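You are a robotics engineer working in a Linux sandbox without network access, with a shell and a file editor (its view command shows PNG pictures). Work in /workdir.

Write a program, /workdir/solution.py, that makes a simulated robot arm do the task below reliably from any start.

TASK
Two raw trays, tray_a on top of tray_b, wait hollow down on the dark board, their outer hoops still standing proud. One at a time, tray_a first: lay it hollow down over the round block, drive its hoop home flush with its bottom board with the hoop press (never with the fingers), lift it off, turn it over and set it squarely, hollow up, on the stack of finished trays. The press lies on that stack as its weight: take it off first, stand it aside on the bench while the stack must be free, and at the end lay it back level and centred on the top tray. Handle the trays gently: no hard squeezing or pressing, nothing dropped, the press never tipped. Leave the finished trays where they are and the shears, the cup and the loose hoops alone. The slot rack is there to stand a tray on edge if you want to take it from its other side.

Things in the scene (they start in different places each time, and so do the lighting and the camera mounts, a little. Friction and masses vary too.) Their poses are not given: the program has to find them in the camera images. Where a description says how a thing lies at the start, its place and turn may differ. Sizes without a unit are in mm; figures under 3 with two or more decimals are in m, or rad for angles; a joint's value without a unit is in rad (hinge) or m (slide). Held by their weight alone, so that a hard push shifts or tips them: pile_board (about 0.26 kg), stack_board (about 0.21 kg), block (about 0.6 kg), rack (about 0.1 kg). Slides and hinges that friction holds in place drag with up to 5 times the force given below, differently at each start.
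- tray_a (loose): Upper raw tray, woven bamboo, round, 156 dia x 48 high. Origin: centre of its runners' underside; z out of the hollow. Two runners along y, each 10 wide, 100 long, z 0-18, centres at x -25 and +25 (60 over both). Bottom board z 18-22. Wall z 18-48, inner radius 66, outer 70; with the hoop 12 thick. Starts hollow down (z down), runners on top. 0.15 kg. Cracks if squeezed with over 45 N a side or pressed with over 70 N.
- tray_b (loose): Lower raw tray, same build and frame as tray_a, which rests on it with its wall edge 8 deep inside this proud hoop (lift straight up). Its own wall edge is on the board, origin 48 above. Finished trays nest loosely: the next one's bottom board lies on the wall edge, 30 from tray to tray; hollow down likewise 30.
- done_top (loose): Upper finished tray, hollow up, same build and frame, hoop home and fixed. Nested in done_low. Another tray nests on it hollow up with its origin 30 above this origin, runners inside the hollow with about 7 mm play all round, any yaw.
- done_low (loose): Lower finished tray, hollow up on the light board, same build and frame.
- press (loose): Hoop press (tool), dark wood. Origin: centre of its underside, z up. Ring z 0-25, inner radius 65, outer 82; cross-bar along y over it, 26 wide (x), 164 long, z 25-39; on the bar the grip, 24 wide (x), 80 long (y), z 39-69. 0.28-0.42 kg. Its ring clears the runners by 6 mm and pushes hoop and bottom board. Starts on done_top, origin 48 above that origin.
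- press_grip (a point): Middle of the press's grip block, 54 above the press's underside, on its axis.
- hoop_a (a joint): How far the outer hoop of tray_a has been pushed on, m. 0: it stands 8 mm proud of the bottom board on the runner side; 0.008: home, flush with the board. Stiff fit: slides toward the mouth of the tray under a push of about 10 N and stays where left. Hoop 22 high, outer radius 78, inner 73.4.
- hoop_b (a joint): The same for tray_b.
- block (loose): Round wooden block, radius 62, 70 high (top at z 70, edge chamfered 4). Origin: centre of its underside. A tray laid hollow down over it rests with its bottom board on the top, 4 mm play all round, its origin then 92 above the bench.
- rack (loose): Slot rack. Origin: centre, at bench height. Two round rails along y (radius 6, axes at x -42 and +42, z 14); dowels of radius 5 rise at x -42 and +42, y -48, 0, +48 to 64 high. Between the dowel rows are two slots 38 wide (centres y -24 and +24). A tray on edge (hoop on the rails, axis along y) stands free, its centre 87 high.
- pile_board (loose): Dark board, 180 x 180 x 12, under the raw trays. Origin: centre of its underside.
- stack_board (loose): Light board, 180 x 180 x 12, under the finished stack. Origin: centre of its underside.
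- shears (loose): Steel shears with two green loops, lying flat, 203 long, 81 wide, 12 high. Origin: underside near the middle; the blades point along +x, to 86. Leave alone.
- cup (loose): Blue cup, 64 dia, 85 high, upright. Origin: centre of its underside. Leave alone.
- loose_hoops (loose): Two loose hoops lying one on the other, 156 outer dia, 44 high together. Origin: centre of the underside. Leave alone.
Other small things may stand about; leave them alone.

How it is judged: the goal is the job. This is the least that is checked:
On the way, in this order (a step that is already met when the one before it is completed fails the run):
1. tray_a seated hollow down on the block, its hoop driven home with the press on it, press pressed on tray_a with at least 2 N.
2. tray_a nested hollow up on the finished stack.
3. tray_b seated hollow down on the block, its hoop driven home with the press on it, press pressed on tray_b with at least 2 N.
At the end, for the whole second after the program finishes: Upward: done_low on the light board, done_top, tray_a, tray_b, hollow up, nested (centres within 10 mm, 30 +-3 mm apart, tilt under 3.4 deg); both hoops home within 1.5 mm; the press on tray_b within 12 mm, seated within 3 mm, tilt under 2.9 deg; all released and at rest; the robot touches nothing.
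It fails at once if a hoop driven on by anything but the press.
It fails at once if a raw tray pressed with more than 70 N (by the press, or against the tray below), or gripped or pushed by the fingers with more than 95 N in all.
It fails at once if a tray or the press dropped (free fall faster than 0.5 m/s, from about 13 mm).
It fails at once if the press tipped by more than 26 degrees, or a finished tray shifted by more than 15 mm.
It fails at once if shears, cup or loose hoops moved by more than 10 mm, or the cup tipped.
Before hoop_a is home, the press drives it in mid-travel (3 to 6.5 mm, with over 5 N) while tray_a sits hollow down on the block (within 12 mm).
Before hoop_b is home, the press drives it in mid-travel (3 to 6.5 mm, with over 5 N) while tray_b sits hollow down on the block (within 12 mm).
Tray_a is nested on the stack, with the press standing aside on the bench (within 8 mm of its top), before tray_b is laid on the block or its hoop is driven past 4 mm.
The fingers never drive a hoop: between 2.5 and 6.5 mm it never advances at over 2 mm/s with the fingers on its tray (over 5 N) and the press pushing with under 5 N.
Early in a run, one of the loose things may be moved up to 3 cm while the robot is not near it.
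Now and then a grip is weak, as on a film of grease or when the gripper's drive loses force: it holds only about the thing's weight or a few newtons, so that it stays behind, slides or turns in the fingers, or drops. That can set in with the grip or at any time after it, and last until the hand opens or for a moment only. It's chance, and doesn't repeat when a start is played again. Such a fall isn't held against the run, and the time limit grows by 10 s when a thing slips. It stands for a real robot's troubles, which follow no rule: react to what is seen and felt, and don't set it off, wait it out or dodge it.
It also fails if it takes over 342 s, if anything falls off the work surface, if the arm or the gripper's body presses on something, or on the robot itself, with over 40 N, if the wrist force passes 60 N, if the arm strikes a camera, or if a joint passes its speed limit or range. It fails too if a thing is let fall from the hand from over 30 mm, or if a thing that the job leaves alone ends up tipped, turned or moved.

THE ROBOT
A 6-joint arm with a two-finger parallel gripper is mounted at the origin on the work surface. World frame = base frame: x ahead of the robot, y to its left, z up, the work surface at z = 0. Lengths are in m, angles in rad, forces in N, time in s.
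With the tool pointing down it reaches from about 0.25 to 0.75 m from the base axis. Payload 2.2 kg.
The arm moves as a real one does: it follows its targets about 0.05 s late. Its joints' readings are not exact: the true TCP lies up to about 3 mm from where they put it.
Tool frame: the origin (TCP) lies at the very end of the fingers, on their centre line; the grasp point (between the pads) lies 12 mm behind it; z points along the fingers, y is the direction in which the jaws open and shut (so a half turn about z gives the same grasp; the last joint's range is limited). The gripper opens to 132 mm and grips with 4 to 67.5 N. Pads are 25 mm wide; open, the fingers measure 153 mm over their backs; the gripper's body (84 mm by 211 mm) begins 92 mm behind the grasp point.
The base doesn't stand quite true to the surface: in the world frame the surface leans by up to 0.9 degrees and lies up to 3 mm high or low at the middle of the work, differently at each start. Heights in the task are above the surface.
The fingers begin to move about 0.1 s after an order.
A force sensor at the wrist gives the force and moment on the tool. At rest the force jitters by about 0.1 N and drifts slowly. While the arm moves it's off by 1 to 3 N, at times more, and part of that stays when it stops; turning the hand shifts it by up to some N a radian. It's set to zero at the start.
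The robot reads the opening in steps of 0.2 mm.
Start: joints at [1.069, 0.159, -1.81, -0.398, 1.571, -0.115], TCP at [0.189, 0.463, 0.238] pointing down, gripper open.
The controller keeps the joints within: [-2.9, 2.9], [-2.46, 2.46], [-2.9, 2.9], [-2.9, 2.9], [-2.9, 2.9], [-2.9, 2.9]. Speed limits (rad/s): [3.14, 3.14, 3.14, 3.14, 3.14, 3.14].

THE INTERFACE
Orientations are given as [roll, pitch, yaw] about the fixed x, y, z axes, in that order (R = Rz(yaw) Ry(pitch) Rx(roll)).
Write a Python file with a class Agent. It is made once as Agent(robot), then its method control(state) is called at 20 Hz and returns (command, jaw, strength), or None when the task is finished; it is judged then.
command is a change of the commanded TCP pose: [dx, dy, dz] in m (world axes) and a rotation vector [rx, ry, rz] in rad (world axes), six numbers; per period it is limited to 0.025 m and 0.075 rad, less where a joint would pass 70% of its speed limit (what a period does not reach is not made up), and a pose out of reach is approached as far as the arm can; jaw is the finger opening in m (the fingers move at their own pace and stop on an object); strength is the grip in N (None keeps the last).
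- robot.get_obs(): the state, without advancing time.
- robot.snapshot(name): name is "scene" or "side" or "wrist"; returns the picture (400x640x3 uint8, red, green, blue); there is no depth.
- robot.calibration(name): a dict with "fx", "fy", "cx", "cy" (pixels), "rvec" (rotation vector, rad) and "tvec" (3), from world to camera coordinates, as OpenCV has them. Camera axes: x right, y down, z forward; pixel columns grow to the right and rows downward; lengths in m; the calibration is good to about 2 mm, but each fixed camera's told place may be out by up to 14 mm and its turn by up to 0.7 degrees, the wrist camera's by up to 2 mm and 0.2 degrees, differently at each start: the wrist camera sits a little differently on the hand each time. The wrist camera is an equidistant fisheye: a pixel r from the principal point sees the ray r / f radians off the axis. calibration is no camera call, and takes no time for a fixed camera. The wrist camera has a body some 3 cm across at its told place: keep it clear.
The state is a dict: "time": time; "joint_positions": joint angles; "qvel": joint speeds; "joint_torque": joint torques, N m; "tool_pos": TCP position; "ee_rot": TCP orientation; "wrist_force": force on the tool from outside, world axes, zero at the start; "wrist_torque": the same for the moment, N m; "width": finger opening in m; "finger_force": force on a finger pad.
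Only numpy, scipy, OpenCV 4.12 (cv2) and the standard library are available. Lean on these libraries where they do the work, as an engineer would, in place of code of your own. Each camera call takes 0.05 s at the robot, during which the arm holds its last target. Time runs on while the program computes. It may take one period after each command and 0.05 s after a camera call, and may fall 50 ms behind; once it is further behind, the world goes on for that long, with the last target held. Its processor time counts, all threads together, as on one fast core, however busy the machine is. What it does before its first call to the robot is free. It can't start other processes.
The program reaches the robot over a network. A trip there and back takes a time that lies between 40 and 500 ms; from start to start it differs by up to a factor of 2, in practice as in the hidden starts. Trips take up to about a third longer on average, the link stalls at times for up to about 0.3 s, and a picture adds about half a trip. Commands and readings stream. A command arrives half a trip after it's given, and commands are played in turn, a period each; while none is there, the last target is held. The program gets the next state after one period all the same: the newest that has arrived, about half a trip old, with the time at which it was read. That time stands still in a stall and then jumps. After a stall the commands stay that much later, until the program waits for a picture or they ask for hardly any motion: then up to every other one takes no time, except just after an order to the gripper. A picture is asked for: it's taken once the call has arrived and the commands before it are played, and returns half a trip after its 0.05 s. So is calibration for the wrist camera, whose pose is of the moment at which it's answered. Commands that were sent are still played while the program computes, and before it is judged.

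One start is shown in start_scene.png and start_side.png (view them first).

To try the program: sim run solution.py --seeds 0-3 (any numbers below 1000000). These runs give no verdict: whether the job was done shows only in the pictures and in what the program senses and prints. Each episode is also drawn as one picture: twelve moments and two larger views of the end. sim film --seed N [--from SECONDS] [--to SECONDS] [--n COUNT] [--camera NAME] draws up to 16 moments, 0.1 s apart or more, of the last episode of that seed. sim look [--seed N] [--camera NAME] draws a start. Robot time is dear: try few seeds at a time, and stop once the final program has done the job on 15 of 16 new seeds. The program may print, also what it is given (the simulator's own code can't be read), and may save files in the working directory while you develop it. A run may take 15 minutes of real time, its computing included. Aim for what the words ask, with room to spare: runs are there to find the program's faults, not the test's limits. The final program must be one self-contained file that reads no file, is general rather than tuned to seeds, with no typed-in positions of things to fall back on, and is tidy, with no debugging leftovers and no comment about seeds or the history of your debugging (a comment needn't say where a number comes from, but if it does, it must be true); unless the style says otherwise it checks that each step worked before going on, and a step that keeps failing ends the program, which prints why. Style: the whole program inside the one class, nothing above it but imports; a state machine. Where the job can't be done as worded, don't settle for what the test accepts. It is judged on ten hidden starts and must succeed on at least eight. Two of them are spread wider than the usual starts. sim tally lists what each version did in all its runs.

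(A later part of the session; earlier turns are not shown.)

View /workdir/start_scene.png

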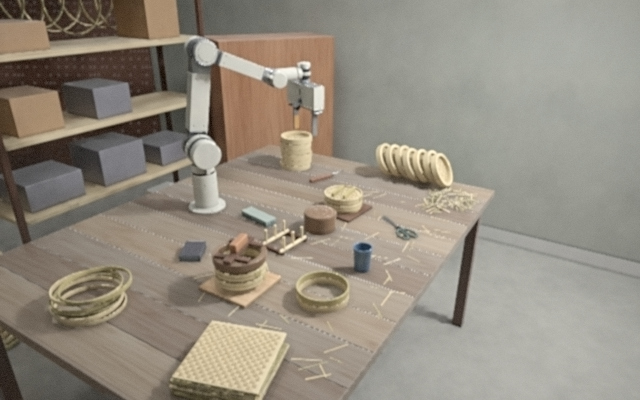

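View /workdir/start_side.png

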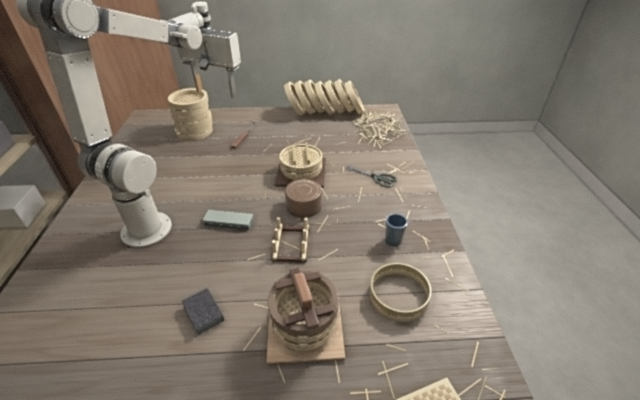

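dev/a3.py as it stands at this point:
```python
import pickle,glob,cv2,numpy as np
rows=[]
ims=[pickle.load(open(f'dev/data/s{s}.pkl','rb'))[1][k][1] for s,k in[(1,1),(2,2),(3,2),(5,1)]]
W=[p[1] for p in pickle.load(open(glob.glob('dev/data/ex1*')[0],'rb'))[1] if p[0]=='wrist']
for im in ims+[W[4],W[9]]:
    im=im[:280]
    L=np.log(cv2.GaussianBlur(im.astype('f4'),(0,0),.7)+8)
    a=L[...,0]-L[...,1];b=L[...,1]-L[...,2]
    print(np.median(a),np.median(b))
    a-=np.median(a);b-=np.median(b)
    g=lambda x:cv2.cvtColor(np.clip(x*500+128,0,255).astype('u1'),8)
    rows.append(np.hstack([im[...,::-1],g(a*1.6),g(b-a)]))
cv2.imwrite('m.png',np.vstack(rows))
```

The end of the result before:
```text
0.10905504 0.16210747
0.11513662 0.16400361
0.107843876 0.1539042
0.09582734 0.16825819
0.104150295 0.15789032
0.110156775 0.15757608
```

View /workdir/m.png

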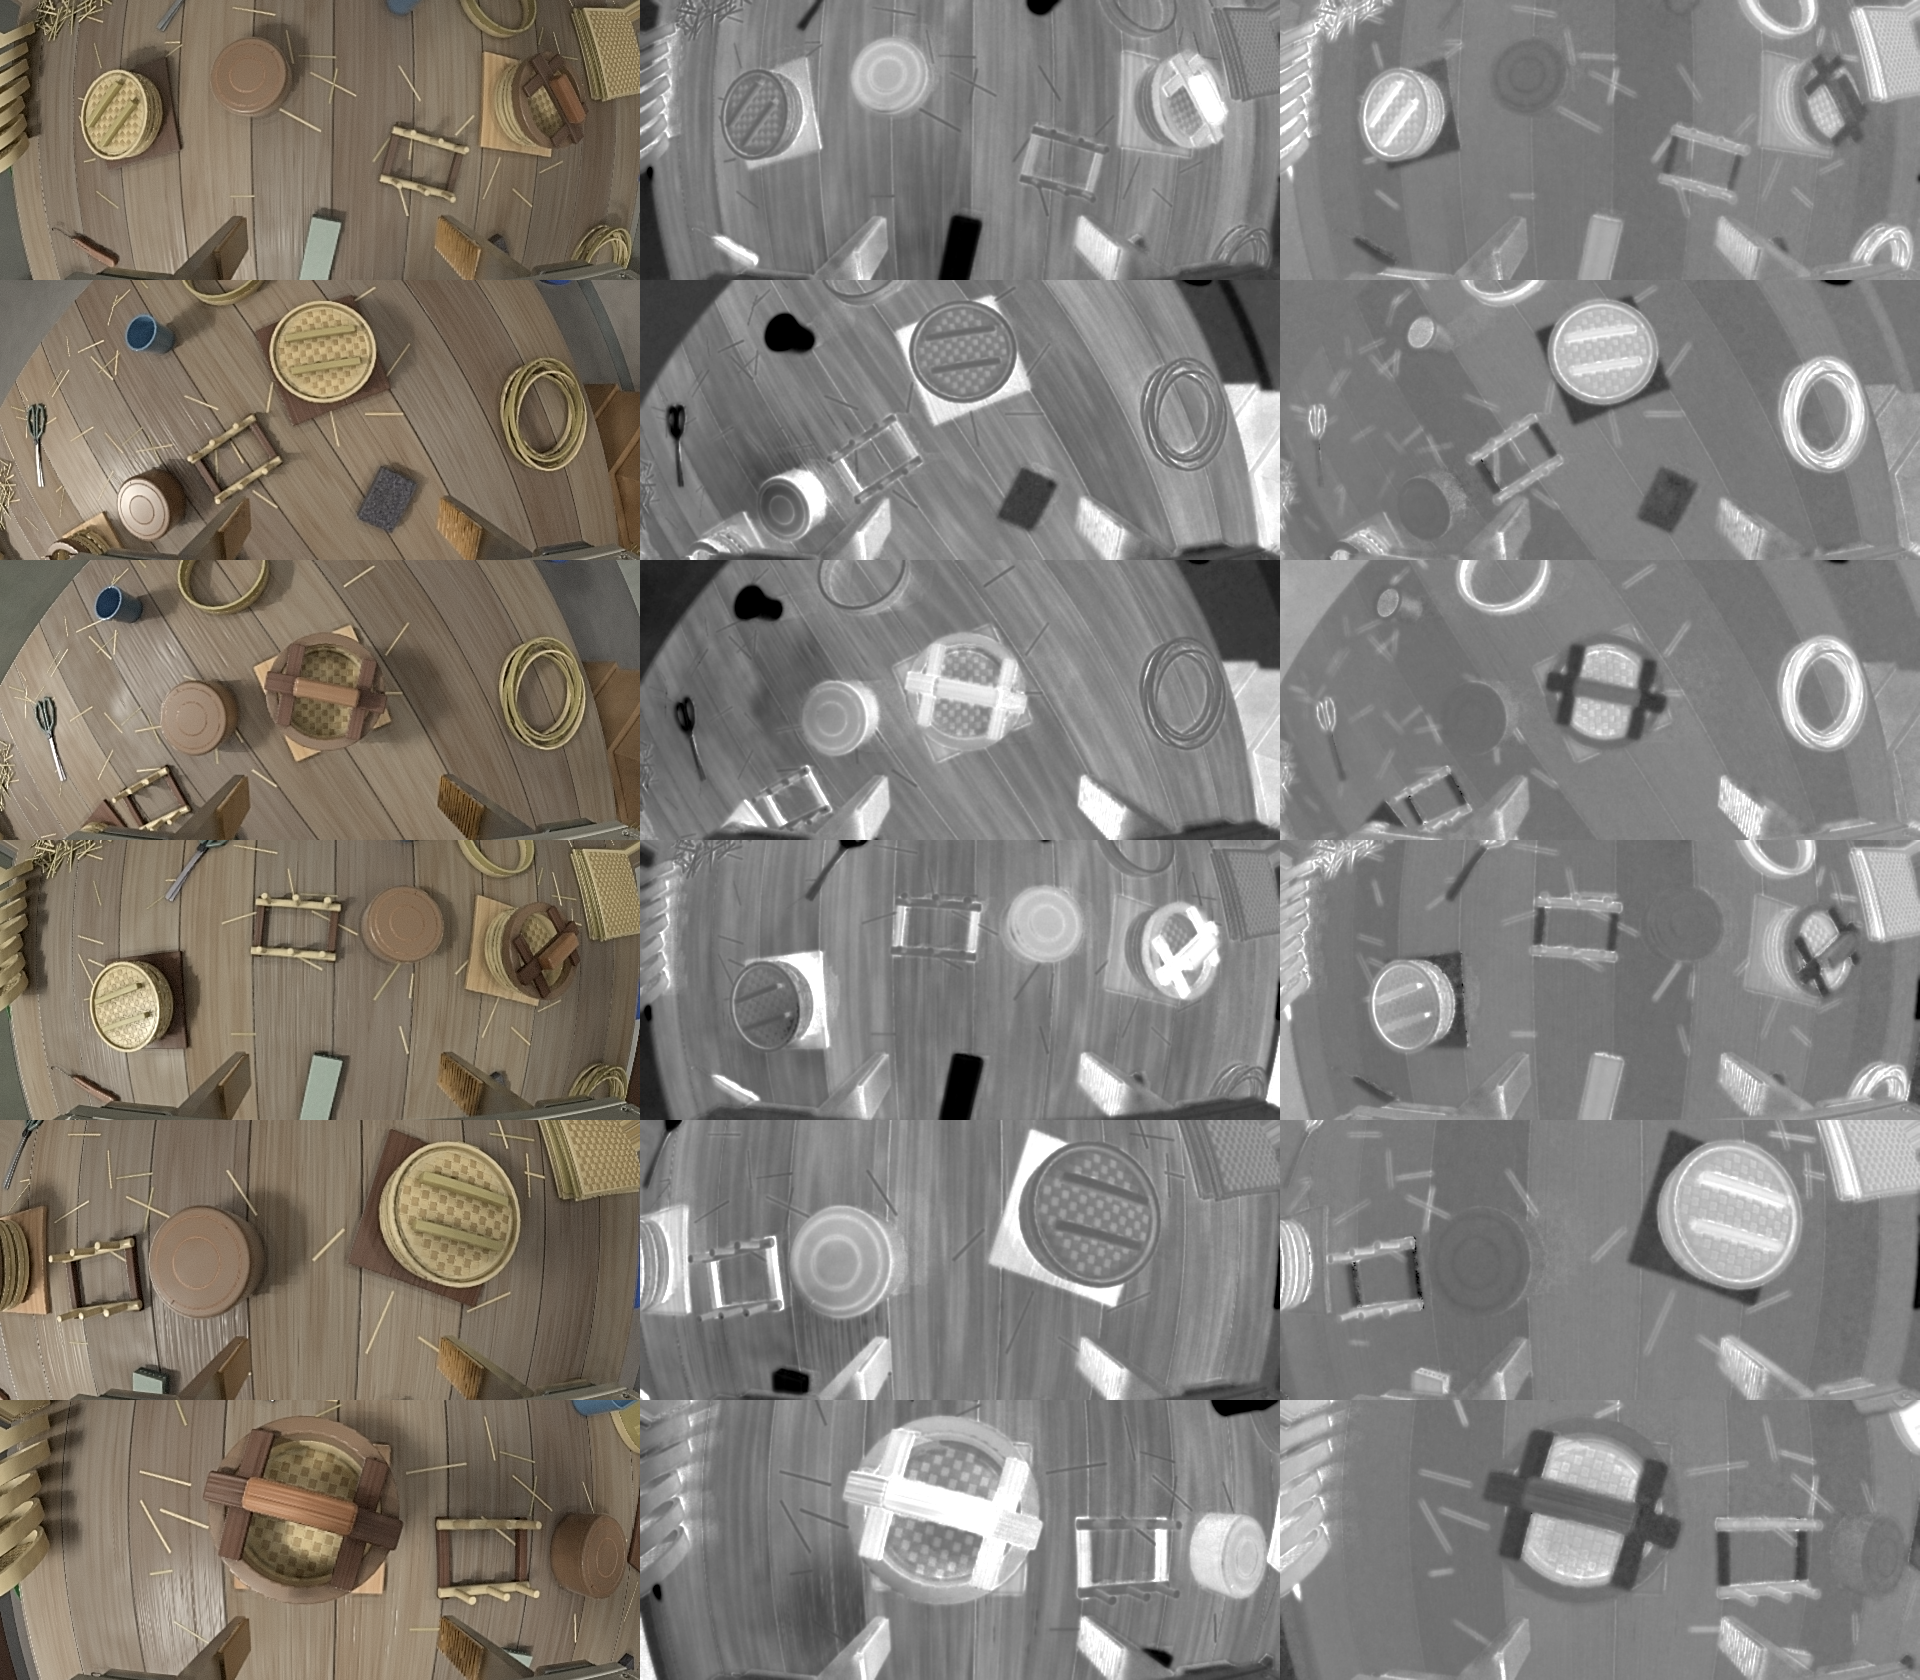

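```bash
cd /workdir; cat > dev/vision.txt <<'E'
    # ------------------------------------------------------------------ geometry

    @staticmethod
    def pose(p=(0, 0, 0), axes="z", angles=(0,)):
        """4x4 pose from a position and successive turns about the moving axes."""
        T = np.eye(4)
        T[:3, :3] = Rotation.from_euler(axes.upper(), [list(angles)]).as_matrix()[0]
        T[:3, 3] = p
        return T

    @staticmethod
    def shifted(T, d):
        T = T.copy()
        T[:3, 3] += d
        return T

    @staticmethod
    def apply(T, points):
        return np.asarray(points) @ T[:3, :3].T + T[:3, 3]

    @staticmethod
    def turn_between(A, B):
        return Rotation.from_matrix(B[:3, :3] @ A[:3, :3].T).as_rotvec()

    @staticmethod
    def yaw_of(T):
        """Turn about the vertical, read from the y axis."""
        return np.arctan2(-T[0, 1], T[1, 1])

    def bench(self, xy):
        return self.plane @ (1, xy[0] - self.MID_REACH, xy[1])

    def lying(self, xy, height, yaw, down=False):
        """Pose parallel to the bench, upright or upside down."""
        return self.pose((xy[0], xy[1], self.bench(xy) + height), "xyzy",
                         (self.plane[2], -self.plane[1], yaw, np.pi * down))

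    def learn_bench(self, name, T, height):
        """Refit the bench plane, given that the origin of T stands `height` above it."""
        self.levels[name] = (1, T[0, 3] - self.MID_REACH, T[1, 3], T[2, 3] - height)
        rows = np.vstack([list(self.levels.values()), np.diag([0.1, 0.15, 0.08, 0])[:3]])
        self.plane = np.linalg.lstsq(rows[:, :3], rows[:, 3], rcond=None)[0]

    # ------------------------------------------------------------------ vision

    def make_view(self, image, tool, width):
        """Colour channels of a wrist picture, and the mask of what the hand does not hide."""
        log = np.log(cv2.GaussianBlur(image.astype(np.float32), (0, 0), 0.7) + 8)
        red = log[..., 0] - log[..., 1]
        yellow = log[..., 1] - log[..., 2] - red
        view = dict(tool=tool, camera=tool @ self.mount, mask=np.ones(red.shape, np.uint8),
                    maps=np.dstack([1.6 * (red - 0.107), yellow - 0.052,
                                    0.6 * yellow - 1.4 * red, log[..., 1]]))
        self.hide(view, tool, self.box_points((0, 0, -0.135), (0.045, 0.11, 0.033)))
        view["mask"][285:] = 0
        for side in (-1, 1):
            finger = self.box_points((0, side * (width / 2 + 0.007), -0.05), (0.015, 0.009, 0.052))
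            self.hide(view, tool, finger)
        return view

    @staticmethod
    def box_points(centre, half, n=5):
        return np.array(list(product(np.linspace(-1, 1, n), repeat=3))) * half + centre

    def hide(self, view, T, points):
        pixels = self.project(view, self.apply(T, points)).round().astype(np.int32)
        cv2.fillConvexPoly(view["mask"], cv2.convexHull(pixels), 0)

    def project(self, view, points):
        q = (points - view["camera"][:3, 3]) @ view["camera"][:3, :3]
        r = np.hypot(q[..., 0], q[..., 1]) + 1e-9
        scale = np.arctan2(r, q[..., 2]) / r
        return (q[..., :2] * scale[..., None] * self.focal + self.principal).astype(np.float32)

    def sample(self, view, points):
        """Channels and visibility at a 2-D array of world points."""
        pixels = self.project(view, points)
        return (cv2.remap(view["maps"], pixels, None, cv2.INTER_LINEAR),
                cv2.remap(view["mask"], pixels, None, cv2.INTER_NEAREST) > 0)

    def plan_view(self, views, low, high, height):
        """The views laid onto a plane above the bench: grid points, channels, and where seen."""
        x, y = np.meshgrid(np.arange(low[0], high[0], self.CELL),
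                           np.arange(low[1], high[1], self.CELL), indexing="ij")
        z = self.plane[0] + self.plane[1] * (x - self.MID_REACH) + self.plane[2] * y + height
        grid = np.dstack([x, y, z])
        total, weights = 0, 1e-12
        for view in views:
            maps, seen = self.sample(view, grid)
            ray = view["camera"][:3, 3] - grid
            weight = seen * (ray[..., 2] ** 2 / (ray * ray).sum(2)) ** 8
            total, weights = total + maps * weight[..., None], weights + weight
        return grid, (total / weights[..., None]).astype(np.float32), weights > 1e-6

    def pattern(self, kind, x, y):
        """How a thing looks from above: (channel, own z of the pattern, pattern at x, y in mm)."""
        x, y, r = abs(x), abs(y), np.hypot(x, y)
        if kind == "block":
            return self.RED, 0.066, r < 62
        if kind == "press":
            bars = ((x < 14) & (y < 82)) | ((x < 54) & (abs(y - 46) < 9))
            return self.RED, 0.038, np.maximum(bars, 0.7 * ((r > 65) & (r < 82)))
        if kind == "rack":
            return self.YELLOW, 0.016, (((abs(x - 42) < 7) & (y < 62))
                                        - 0.6 * ((x < 35) & (abs(y - 54) < 6)))
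        return self.YELLOW, 0.008, (r < 77) + 0.5 * ((abs(x - 25) < 6) & (y < 50))

    def search(self, kind, views, height, low, high, tries=3):
        """Find a thing lying level with its centre between two corners: (pose, support)."""
        down = kind in self.TRAYS
        ticks = np.arange(-30, 31) * self.CELL
        x, y = np.meshgrid(ticks * 1000, ticks * 1000, indexing="ij")
        channel, z, _ = self.pattern(kind, x, y)
        grid, maps, _ = self.plan_view(views, np.add(low, ticks[0]), np.add(high, ticks[-1]),
                                       height + (-z if down else z))
        picture = np.ascontiguousarray(maps[..., channel].clip(-0.08, 0.3))
        yaws = [0] if kind == "block" else np.arange(0, np.pi, np.pi / 24)
        scores = []
        for yaw in yaws:
            c, s = np.cos(yaw), np.sin(yaw)
            template = self.pattern(kind, c * x + s * y, c * y - s * x)[2].astype(np.float32)
            scores.append(cv2.matchTemplate(picture, cv2.GaussianBlur(template, (0, 0), 0.8),
                                            cv2.TM_CCOEFF_NORMED))
        scores, found = np.array(scores), []
        for _ in range(tries):
            k, i, j = np.unravel_index(scores.argmax(), scores.shape)
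            T, support = self.fit(kind, self.lying(grid[i + 30, j + 30], height, yaws[k], down), views)
            found.append((support + scores[k, i, j], T, support))
            scores[:, max(i - 12, 0):i + 13, max(j - 12, 0):j + 13] = -1
        return max(found, key=lambda f: f[0])[1:]

    def outline(self, kind, eye):
        """Outline of a thing seen from `eye`, in its own frame: points, outward normals, channels."""
        shape, eye, parts = self.SHAPES[kind], eye * 1000, []

        def add(points, tangent, inside, channel):
            normal = np.cross(points - eye, tangent)
            normal *= np.sign((normal * (points - inside)).sum(1))[:, None]
            normal /= np.linalg.norm(normal, axis=1)[:, None] + 1e-9
            parts.append(np.c_[points, normal, np.full(len(points), channel)])

        if "profile" in shape:
            r, z = np.array(shape["profile"], float).T
            a = np.linspace(0, 2 * np.pi, 90, endpoint=False)
            c, s = np.cos(a), np.sin(a)
            spread = (r - (c * eye[0] + s * eye[1])[:, None]) / (abs(z - eye[2]) + 1e-6)
            k = spread.argmax(1)
            add(np.c_[r[k] * c, r[k] * s, z[k]], np.c_[-s, c, 0 * c], np.c_[0 * c, 0 * c, z[k]],
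                shape["channel"])
        for a, b, radius in shape.get("rods", ()):
            line, along = np.linspace(a, b, 12)[1:-1], np.subtract(b, a)
            across = np.cross(line - eye, along)
            across *= radius / (np.linalg.norm(across, axis=1)[:, None] + 1e-9)
            for side in (-1, 1):
                add(line + side * across, along, line, shape["channel"])
        boxes = np.array(shape.get("boxes", ()), float)
        if kind in self.TRAYS and eye[2] > -40:
            boxes = ()
        for centre, half in boxes:
            for i, j, k in ((0, 1, 2), (1, 0, 2)):
                for u, v in product((-1, 1), repeat=2):
                    if (u * (eye[j] - centre[j]) > half[j]) != (v * (eye[k] - centre[k]) > half[k]):
                        steps = np.arange(2.5 - half[i], half[i] - 2, 5)
                        points = np.tile(centre, (len(steps), 1))
                        points[:, i] += steps
                        points[:, [j, k]] += u * half[j], v * half[k]
                        add(points, np.eye(3)[i], centre, shape["box_channel"])
        parts = np.vstack(parts)
        for centre, half in boxes:
            ray = parts[:, :3] + 2 * parts[:, 3:6] - eye + 1e-9
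            a, b = (centre - half - eye) / ray, (centre + half - eye) / ray
            parts = parts[np.minimum(a, b).max(1) > np.maximum(a, b).min(1)]
        return parts[:, :3] / 1000, parts[:, 3:6], parts[:, 6].astype(int)

    def edge_offsets(self, kind, T, view, span):
        """For each visible outline point: lever, normal, distance to the edge seen, its strength."""
        points, normals, channel = self.outline(kind, self.apply(np.linalg.inv(T), view["camera"][:3, 3]))
        levers, normals = points @ T[:3, :3].T, normals @ T[:3, :3].T
        pitch = 0.5 * np.linalg.norm(T[:3, 3] - view["camera"][:3, 3]) / self.focal[0]
        n = int(span / pitch) + 5
        steps = np.arange(-n, n + 1) * pitch
        maps, seen = self.sample(view, (levers + T[:3, 3])[:, None] + normals[:, None] * steps[:, None])
        rows = np.arange(len(points))
        colour, light = maps[rows, :, channel], maps[..., self.LIGHT]
        drop = np.tanh((colour[:, :-8] - colour[:, 8:]).clip(0) / 0.15)
        response = drop * (0.5 + np.tanh(abs(light[:, 3:-5] - light[:, 5:-3]) / 0.2))
        k = (response * (1 - 0.3 * (steps[4:-4] / steps[-5]) ** 2))[:, 1:-1].argmax(1) + 1
        a, b, c = response[rows, k - 1], response[rows, k], response[rows, k + 1]
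        offset = steps[k + 4] + pitch * (0.5 * (c - a) / np.maximum(2 * b - a - c, 1e-6)).clip(-1, 1)
        keep = seen.all(1)
        return np.c_[levers, normals, offset, ((b - 0.06) / 0.15).clip(0, 1)][keep]

    def fit(self, kind, guess, views, slack=None, spans=(0.012, 0.008, 0.005, 0.004, 0.003, 0.003)):
        """Fit the outline to the pictures: (pose, share of the outline that lies on an edge).

        slack: how far the pose is expected to be from the guess (x, y, z, three turns; world axes).
        """
        T, support = guess.copy(), 0.0
        prior = 1 / np.array(self.LEVEL if slack is None else slack) ** 2
        for span in spans:
            rows = np.vstack([self.edge_offsets(kind, T, view, span) for view in views])
            if len(rows) < 25:
                return guess, 0.0
            J = np.c_[rows[:, 3:6], np.cross(rows[:, :3], rows[:, 3:6])]
            offset, strength = rows[:, 6], rows[:, 7]
            back = np.r_[guess[:3, 3] - T[:3, 3], self.turn_between(T, guess)]
            step = np.zeros(6)
            for scale in (span, span / 2, span / 4, span / 4):
                w = strength / (1 + ((offset - J @ step) / scale) ** 2) / 0.002 ** 2
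                step = np.linalg.solve(J.T * w @ J + np.diag(prior), J.T @ (w * offset) + prior * back)
            T[:3, 3] += step[:3]
            T[:3, :3] = Rotation.from_rotvec(step[3:]).as_matrix() @ T[:3, :3]
            support = np.mean(strength * (abs(offset - J @ step) < 0.0015))
        return T, support
E
cat > dev/head0.txt <<'E'
from itertools import product
import cv2
import numpy as np
from scipy.spatial.transform import Rotation
class Agent:
    RED, YELLOW, GREEN, LIGHT = range(4)
    CELL = 0.003
    MID_REACH = 0.45
    LEVEL = (0.03, 0.03, 0.005, 0.004, 0.004, 0.3)
    TRAYS = ("raw", "tray")
    RUNNERS = [((x, 0, 9), (5, 50, 9)) for x in (-25, 25)]
    SHAPES = {
        "raw": dict(profile=[(77, 10.5), (78, 12), (78, 30), (70, 48)], channel=YELLOW, boxes=RUNNERS, box_channel=GREEN),
        "tray": dict(profile=[(77, 18.5), (78, 20), (78, 38), (77, 39.5), (70, 48)], channel=YELLOW, boxes=RUNNERS, box_channel=GREEN),
        "block": dict(profile=[(62, 0), (62, 66), (58, 70)], channel=RED),
        "press": dict(profile=[(82, 0), (82, 25)], channel=RED, box_channel=RED,
                      boxes=[((0, 0, 32), (13, 82, 7)), ((0, 0, 54), (12, 40, 15)),
                             ((0, 46, 31), (54, 9, 6)), ((0, -46, 31), (54, 9, 6))]),
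        "rack": dict(rods=[((x, -60, 14), (x, 60, 14), 6) for x in (-42, 42)]
                     + [((x, y, 24), (x, y, 66), 5) for x in (-42, 42) for y in (-48, 0, 48)],
                     channel=YELLOW, boxes=[((0, y, 4), (36, 6, 4)) for y in (-54, 54)], box_channel=RED),
    }
    def __init__(self, robot):
        self.plane=np.zeros(3); self.levels={}
E
cat dev/head0.txt dev/vision.txt > dev/v0.py
cat > dev/util.py <<'E'
import cv2,numpy as np
np.set_printoptions(precision=1,suppress=True,linewidth=170)
def draw(A,im,view,kind,T,size=420,half=None):
    P,N,C=A.outline(kind,A.apply(np.linalg.inv(T),view['camera'][:3,3]))
    px=A.project(view,A.apply(T,P)); c=(px.max(0)+px.min(0))/2; h=half or np.ptp(px,axis=0).max()*.6
    s=size/2/h; M=np.array([[s,0,size/2-s*c[0]],[0,s,size/2-s*c[1]]])
    im=np.where(view['mask'][...,None]>0,im,im*.7).astype('u1')
    o=cv2.warpAffine(im[...,::-1].copy(),M,(size,size),flags=cv2.INTER_CUBIC)
    for p in px@M[:,:2].T+M[:,2]: cv2.circle(o,tuple(int(v) for v in (p*8).round()),9,(255,0,0),-1,cv2.LINE_AA,3)
    return o
def sheet(I,n,f='m.png'):
    I=I+[I[0]*0]*(-len(I)%n); cv2.imwrite(f,np.vstack([np.hstack(I[i:i+n]) for i in range(0,len(I),n)]))
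E
cat > dev/t1.py <<'E'
import pickle,glob,time
from v0 import *
from util import *
I=[]
for s in range(0,9):
    f=f'dev/data/s{s}.pkl' if s else glob.glob('dev/data/ex1*')[0]
    pics=[p for p in pickle.load(open(f,'rb'))[1] if p[0]=='wrist']
    if s==0: pics=pics[1:-1]
    A=Agent(None); V=[]
    for n,im,c,o in pics:
        tool=A.pose(o['tool_pos'],'zyx',o['ee_rot'][::-1]); C=np.eye(4);C[:3,:3]=Rotation.from_rotvec(c['rvec']).as_matrix();C[:3,3]=c['tvec']
        A.mount=np.linalg.inv(C@tool);A.focal=np.array([c['fx'],c['fy']]);A.principal=np.array([c['cx'],c['cy']])
        V.append(A.make_view(im,tool,o['width']))
    print(s,A.mount[:3,3]*1000,A.focal)
    for kind,h in(('raw',.09),('press',.09),('block',0),('rack',0)):
        t=time.process_time();T,sup=A.search(kind,V[:3],h,(.25,-.52),(.65,.52));t=time.process_time()-t
        print(' ',kind,T[:3,3]*1000,round(np.degrees(A.yaw_of(T))),'%.2f t%.2f'%(sup,t),end=' | ')
        for v in V:
            T1,s1=A.fit(kind,T,[v]); 
            if s1>0:print((T1-T)[:3,3]*1000,'%.2f'%s1,end=' ')
        print()
        k=np.argmin([np.linalg.norm((v['camera']-T)[:2,3]) for v in V])
        if s<4:I.append(draw(A,pics[k][1],V[k],kind,T,480))
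sheet(I,4)
E
python3 dev/t1.py
```

View /workdir/m.png

```text
0 [  69.9  -16.2 -198.9] [309.7 309.7]
Traceback (most recent call last):
  File "/workdir/dev/t1.py", line 16, in <module>
    t=time.process_time();T,sup=A.search(kind,V[:3],h,(.25,-.52),(.65,.52));t=time.process_time()-t
                                ~~~~~~~~^^^^^^^^^^^^^^^^^^^^^^^^^^^^^^^^^^^
  File "/workdir/dev/v0.py", line 151, in search
    T, support = self.fit(kind, self.lying(grid[i + 30, j + 30], height, yaws[k], down), views)
                                ~~~~~~~~~~^^^^^^^^^^^^^^^^^^^^^^^^^^^^^^^^^^^^^^^^^^^^^
  File "/workdir/dev/v0.py", line 59, in lying
    return self.pose((xy[0], xy[1], self.bench(xy) + height), "xyzy",
           ~~~~~~~~~^^^^^^^^^^^^^^^^^^^^^^^^^^^^^^^^^^^^^^^^^^^^^^^^^
  File "/workdir/dev/v0.py", line 31, in pose
    T[:3, :3] = Rotation.from_euler(axes.upper(), [list(angles)]).as_matrix()[0]
                ~~~~~~~~~~~~~~~~~~~^^^^^^^^^^^^^^^^^^^^^^^^^^^^^^
  File "scipy/spatial/transform/_rotation.pyx", line 1413, in scipy.spatial.transform._rotation.Rotation.from_euler
ValueError: Expected axis specification to be a non-empty string of upto 3 characters, got XYZY
```

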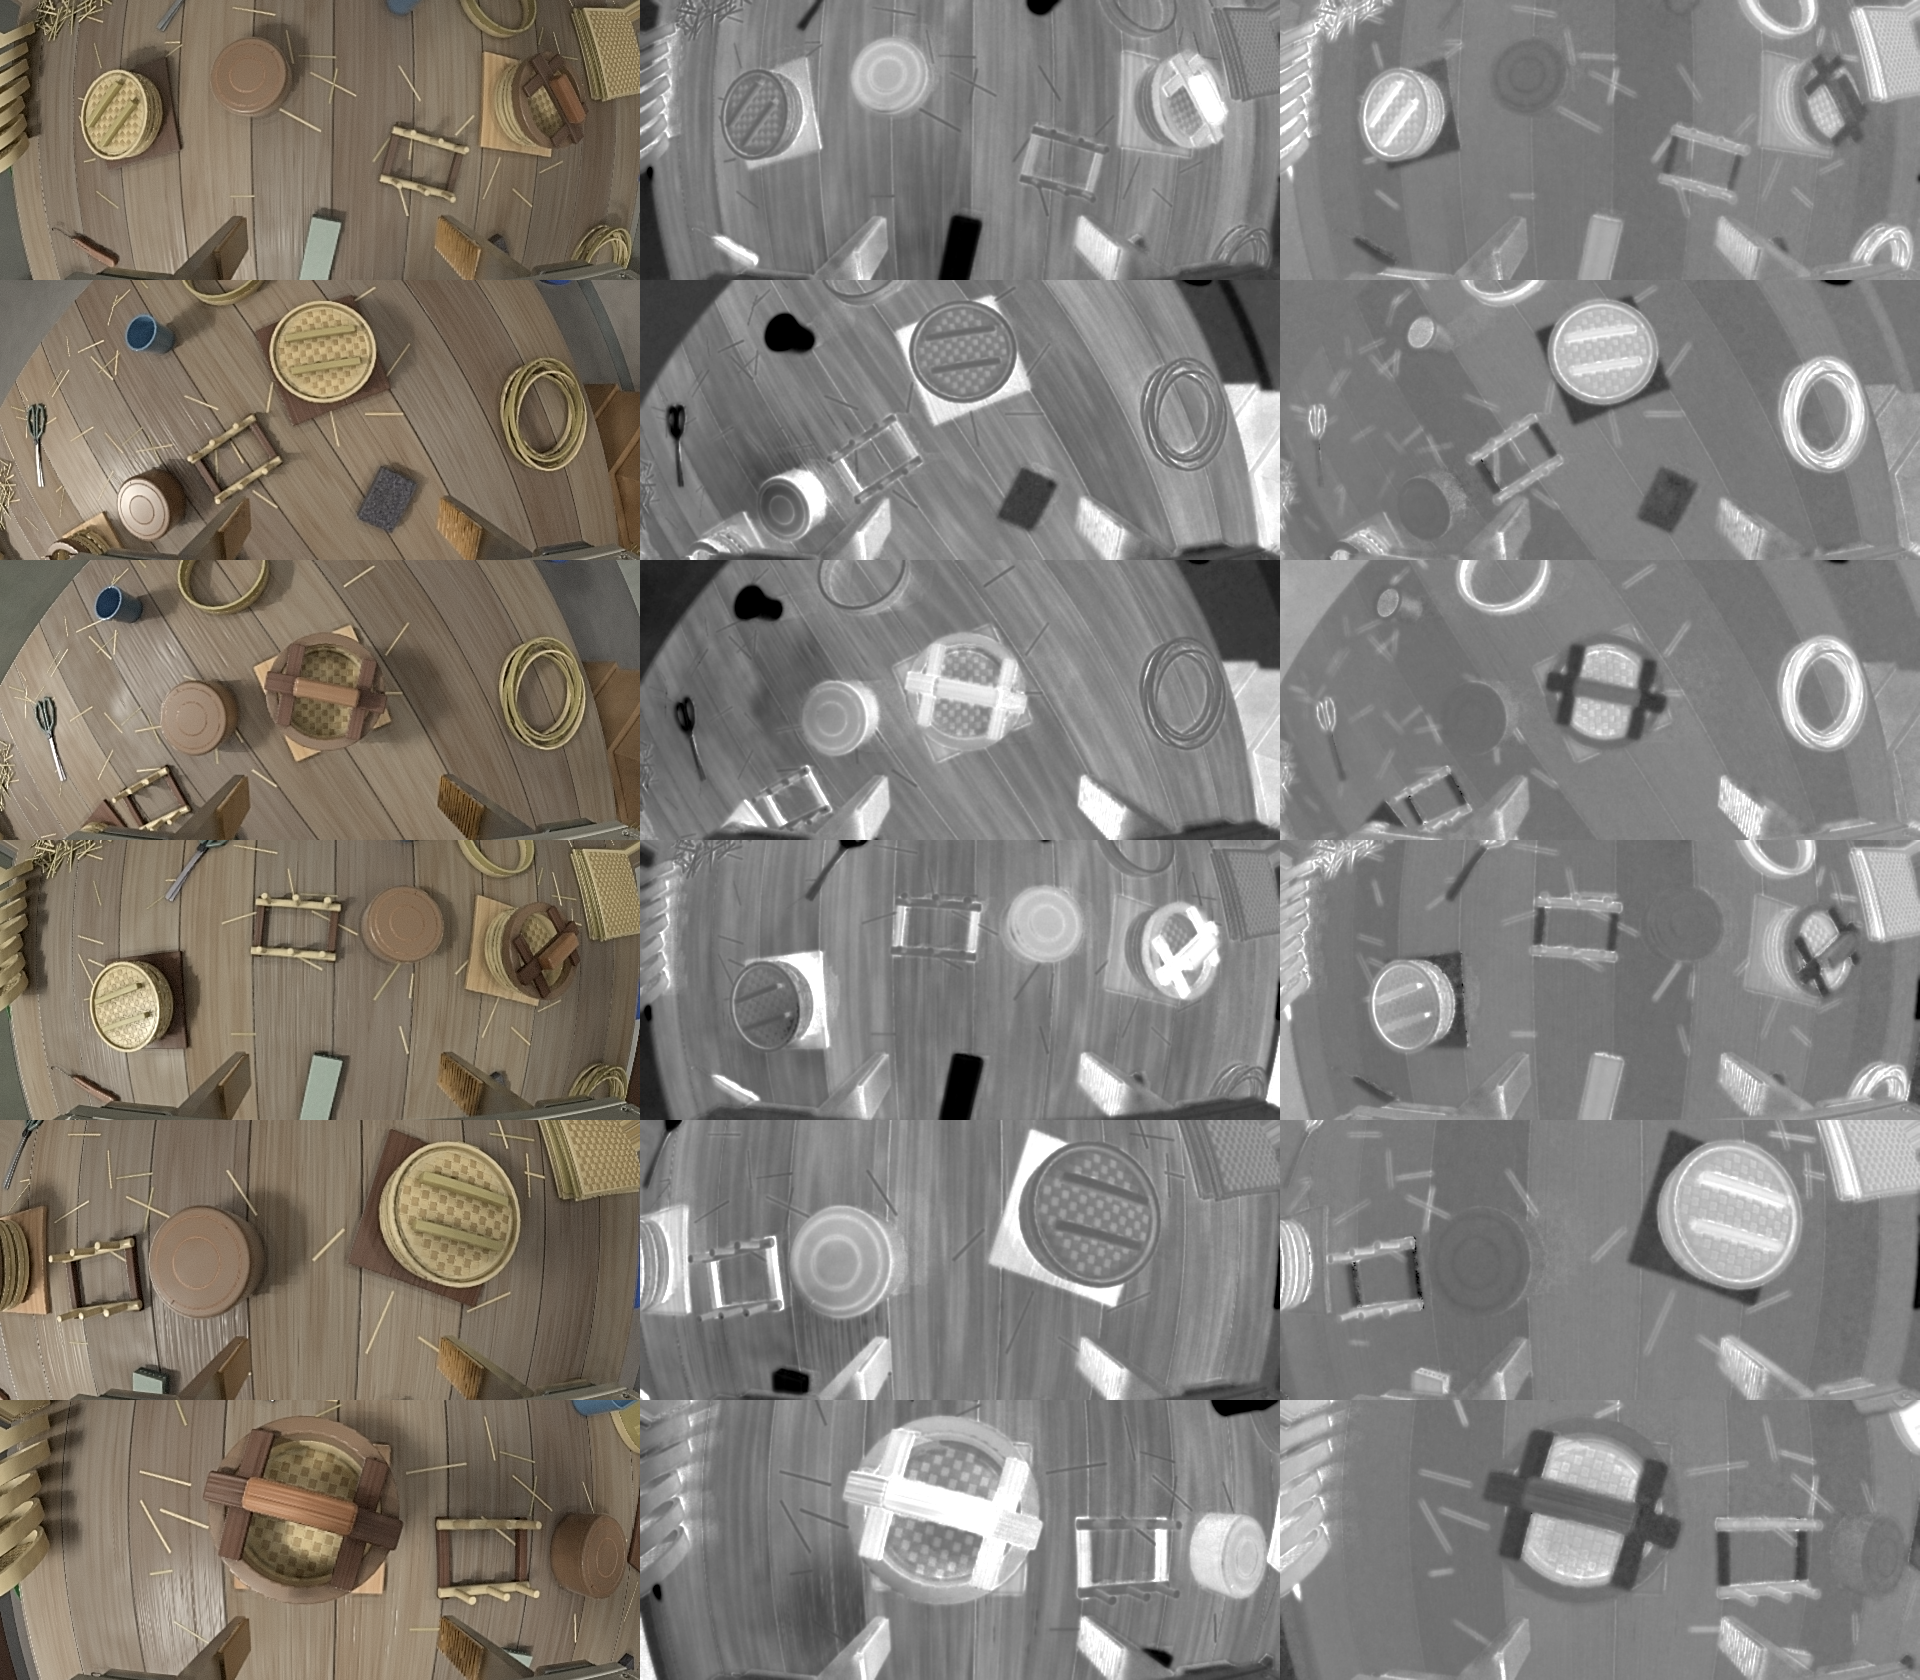

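```bash
cd /workdir; python3 - <<'E'
s=open('dev/vision.txt').read()
s=s.replace('axes="z", angles=(0,)','axes="", angles=()').replace('''        T[:3, :3] = Rotation.from_euler(axes.upper(), [list(angles)]).as_matrix()[0]
''','''        for axis, angle in zip(axes, angles):
            T[:3, :3] = T[:3, :3] @ cv2.Rodrigues(np.eye(3)["xyz".index(axis)] * angle)[0]
''')
open('dev/vision.txt','w').write(s)
E
cat dev/head0.txt dev/vision.txt > dev/v0.py; rm m.png; python3 dev/t1.py
```

View /workdir/m.png

```text
0 [  69.9  -16.2 -198.9] [309.7 309.7]
  raw [ 530.5 -374.2   96.1] 171 0.48 t0.12 | [ 0.1 -4.   1.7] 0.79 [  2.6  -8.9 -10.9] 0.65 [ 2.3  0.5 -4.1] 0.58 [ 3.2  1.8 -3.9] 0.60 [-1.2 13.1 -3.7] 0.57 
  press [507.1 309.5  93.1] 164 0.53 t0.15 | [-1.3 -1.7  6. ] 0.55 [ 0.5  2.8 -2.7] 0.69 [ 2.4  1.9 -2.5] 0.54 [ 0.1  7.7 -6.8] 0.58 [-3.4  0.7  2.2] 0.73 [-1.2  1.9  2.3] 0.69 
  block [ 478.9 -106.2  -10. ] 0 0.50 t0.05 | [-3.4 14.1 10.2] 0.71 [ 2.3 -9.6 -6.2] 0.63 [ 1.1 -2.1  8.3] 0.75 [ 1.3 -0.3 10.4] 0.64 [ 8.2 -5.  -3.4] 0.71 [ 5.3 -1.3 11.2] 0.82 [-2.1 -1.9 11.5] 0.81 
  rack [462.9  78.9   1.1] 5 0.47 t0.16 | [-1.8  2.8  3.7] 0.55 [-0.3 -2.4  7.6] 0.55 [0.7 0.1 2.6] 0.61 [0.9 3.3 3.4] 0.69 [1.2 0.3 2.2] 0.68 [ 3.5  0.5 12.3] 0.56 [-1.3  4.3  4.3] 0.68 
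1 [  69.9  -16.2 -199. ] [309.7 309.7]
  raw [526.8 374.3  83.3] 42 0.55 t0.11 | [  2.5   2.  -16.9] 0.76 [-0.5 -3.   3.8] 0.65 
  press [ 550.3 -369.    92.6] 130 0.47 t0.14 | [ 0.2 -4.3 -3.9] 0.51 [ 0.4  0.1 -2.9] 0.59 
  block [564.3 124.9  -1.5] 0 0.43 t0.04 | [-23.2  10.5   2.5] 0.84 [ 3.6  2.5 -9. ] 0.65 [ 1.2  5.1 -3.4] 0.93 
  rack [ 424.1 -168.4   12.3] 165 0.34 t0.15 | [ 1.7 -1.1  1.4] 0.37 [-0.7  1.1 -1. ] 0.44 
2 [  69.9  -16.2 -198.9] [309.7 309.7]
  raw [ 498.7 -362.7   80.1] 155 0.58 t0.11 | [1.1 0.6 0.6] 0.65 [-2.6 -0.1  1.6] 0.66 
  press [465.  295.4  90.4] 156 0.56 t0.14 | [-0.8 -0.8  2.2] 0.63 [ 0.1  2.4 -2.7] 0.59 
  block [471.5  47.9   0.8] 0 0.59 t0.05 | [-15.1 -11.5  -2. ] 0.67 [-0.4 -0.1 -3.5] 0.66 
  rack [ 440.5 -138.9    7.1] -2 0.37 t0.15 | [1.5 2.9 7.8] 0.37 [-0.2  1.2 -3.1] 0.53 
3 [  69.9  -16.2 -199. ] [309.7 309.7]
  raw [422.9 291.9  79.1] 30 0.54 t0.10 | [-1.2 -0.2  2.2] 0.69 [ 4.  -4.7  3.6] 0.64 
  press [ 418.1 -310.2   86.5] 133 0.55 t0.14 | [ 0.1 -4.5 -5. ] 0.58 [ 0.4  0.4 -1.5] 0.59 
  block [ 507.4 -115.4   -2.5] 0 0.56 t0.05 | [ 0.7 -3.8 -8.7] 0.63 [ 0.4  0.6 -0.4] 0.68 
  rack [439.2  88.8  -8.5] 167 0.38 t0.15 | [-2.2  6.2 -1. ] 0.49 [2.7 5.1 0.6] 0.24 
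4 [  69.9  -16.2 -199. ] [309.7 309.7]
  raw [ 582.1 -353.3   85.6] 172 0.53 t0.10 | [0.7 3.4 3.6] 0.57 [  5.5   1.7 -15.8] 0.68 
  press [492.6 373.   86.4] 21 0.46 t0.13 | [-0.7 -0.4  4.4] 0.46 [-0.4  5.2 -6.7] 0.58 
  block [508.8 140.8 -12. ] 0 0.42 t0.04 | [-13.2   3.    5.8] 0.75 [ 5.4  2.  -5. ] 0.57 
  rack [548.5 -51.8   9.8] 12 0.38 t0.15 | [-2.3  4.9  3.7] 0.57 [-3.4  2.1  8.1] 0.48 [-1.2 -1.6  5.3] 0.37 
5 [  69.9  -16.2 -199. ] [309.7 309.7]
  raw [430.2 350.   90.3] 13 0.64 t0.10 | [-0.6  0.1  2.4] 0.71 [  4.  -16.2  11.5] 0.45 
  press [ 529.2 -354.7   84.1] 39 0.65 t0.14 | [-0.1 -2.6 -2.7] 0.63 [ 0.4  0.2 -1.9] 0.69 
  block [ 549.1 -110.7    4.1] 0 0.40 t0.04 | [ 0.6 -0.2 -0.1] 0.87 [-0.2 -1.  -3. ] 0.50 [-21.3   5.3 -12.2] 0.66 
  rack [545.2  50.6   4.8] 176 0.38 t0.15 | [ 1.1 -1.  -3.3] 0.24 [-1.   0.6 13. ] 0.49 [-0.9 -0.9  1.5] 0.55 
6 [  69.9  -16.2 -199. ] [309.7 309.7]
  raw [ 529.1 -390.2   94.2] 10 0.60 t0.10 | [-2.8 19.1 10.8] 0.55 [ 1.4 -1.6 -5.1] 0.65 
  press [582.5 343.9  90.3] 179 0.52 t0.14 | [-0.7  0.4  3.6] 0.69 [ 0.5  6.3 -7.2] 0.62 
  block [541.7  69.4   3. ] 0 0.55 t0.05 | [-0.8 -2.8 -3.2] 0.66 [ 2.5  1.  -7.1] 0.83 [21.3  0.7 -2.2] 0.79 
  rack [ 454.9 -130.     2.2] 171 0.42 t0.15 | [ 0.7 -2.  -2.7] 0.46 [ 0.2  1.  -2.6] 0.47 
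7 [  69.9  -16.2 -199. ] [309.7 309.7]
  raw [512.  321.9  92.4] 143 0.64 t0.10 | [0.3 0.3 0.5] 0.68 [-1.  -2.9  3.1] 0.65 
  press [ 505.2 -316.7   88. ] 156 0.47 t0.14 | [ 1.6 -5.9 -5.5] 0.66 [-1.9 -0.1  2.6] 0.45 
  block [ 451.  -135.9  -16.4] 0 0.38 t0.04 | [ 1.  -2.2 -6.6] 0.60 [-15.1   4.9   6.2] 0.61 
  rack [505.5  53.3  -1.3] 5 0.40 t0.15 | [-2.6  8.8  9.9] 0.44 [3.2 0.  4.2] 0.31 [-2.7 -1.2  0.2] 0.47 
8 [  69.9  -16.2 -199. ] [309.7 309.7]
  raw [ 469.5 -365.2   95.8] 146 0.67 t0.10 | [-0.4 -0.9 -0.5] 0.65 [ 0.3  0.  -1.7] 0.67 
  press [498.1 297.4  87.4] 160 0.60 t0.14 | [-0.5  0.8  3.2] 0.69 [-0.2  4.1 -6. ] 0.65 
  block [ 451.4 -127.    -3.4] 0 0.66 t0.05 | [0.3 0.5 0.9] 0.70 [-1.2 -2.   4.4] 0.70 
  rack [464.8  56.7  -2.7] 171 0.34 t0.16 | [-0.6  0.6 -0.6] 0.64 [ 5.3 -0.8  6.8] 0.40
```

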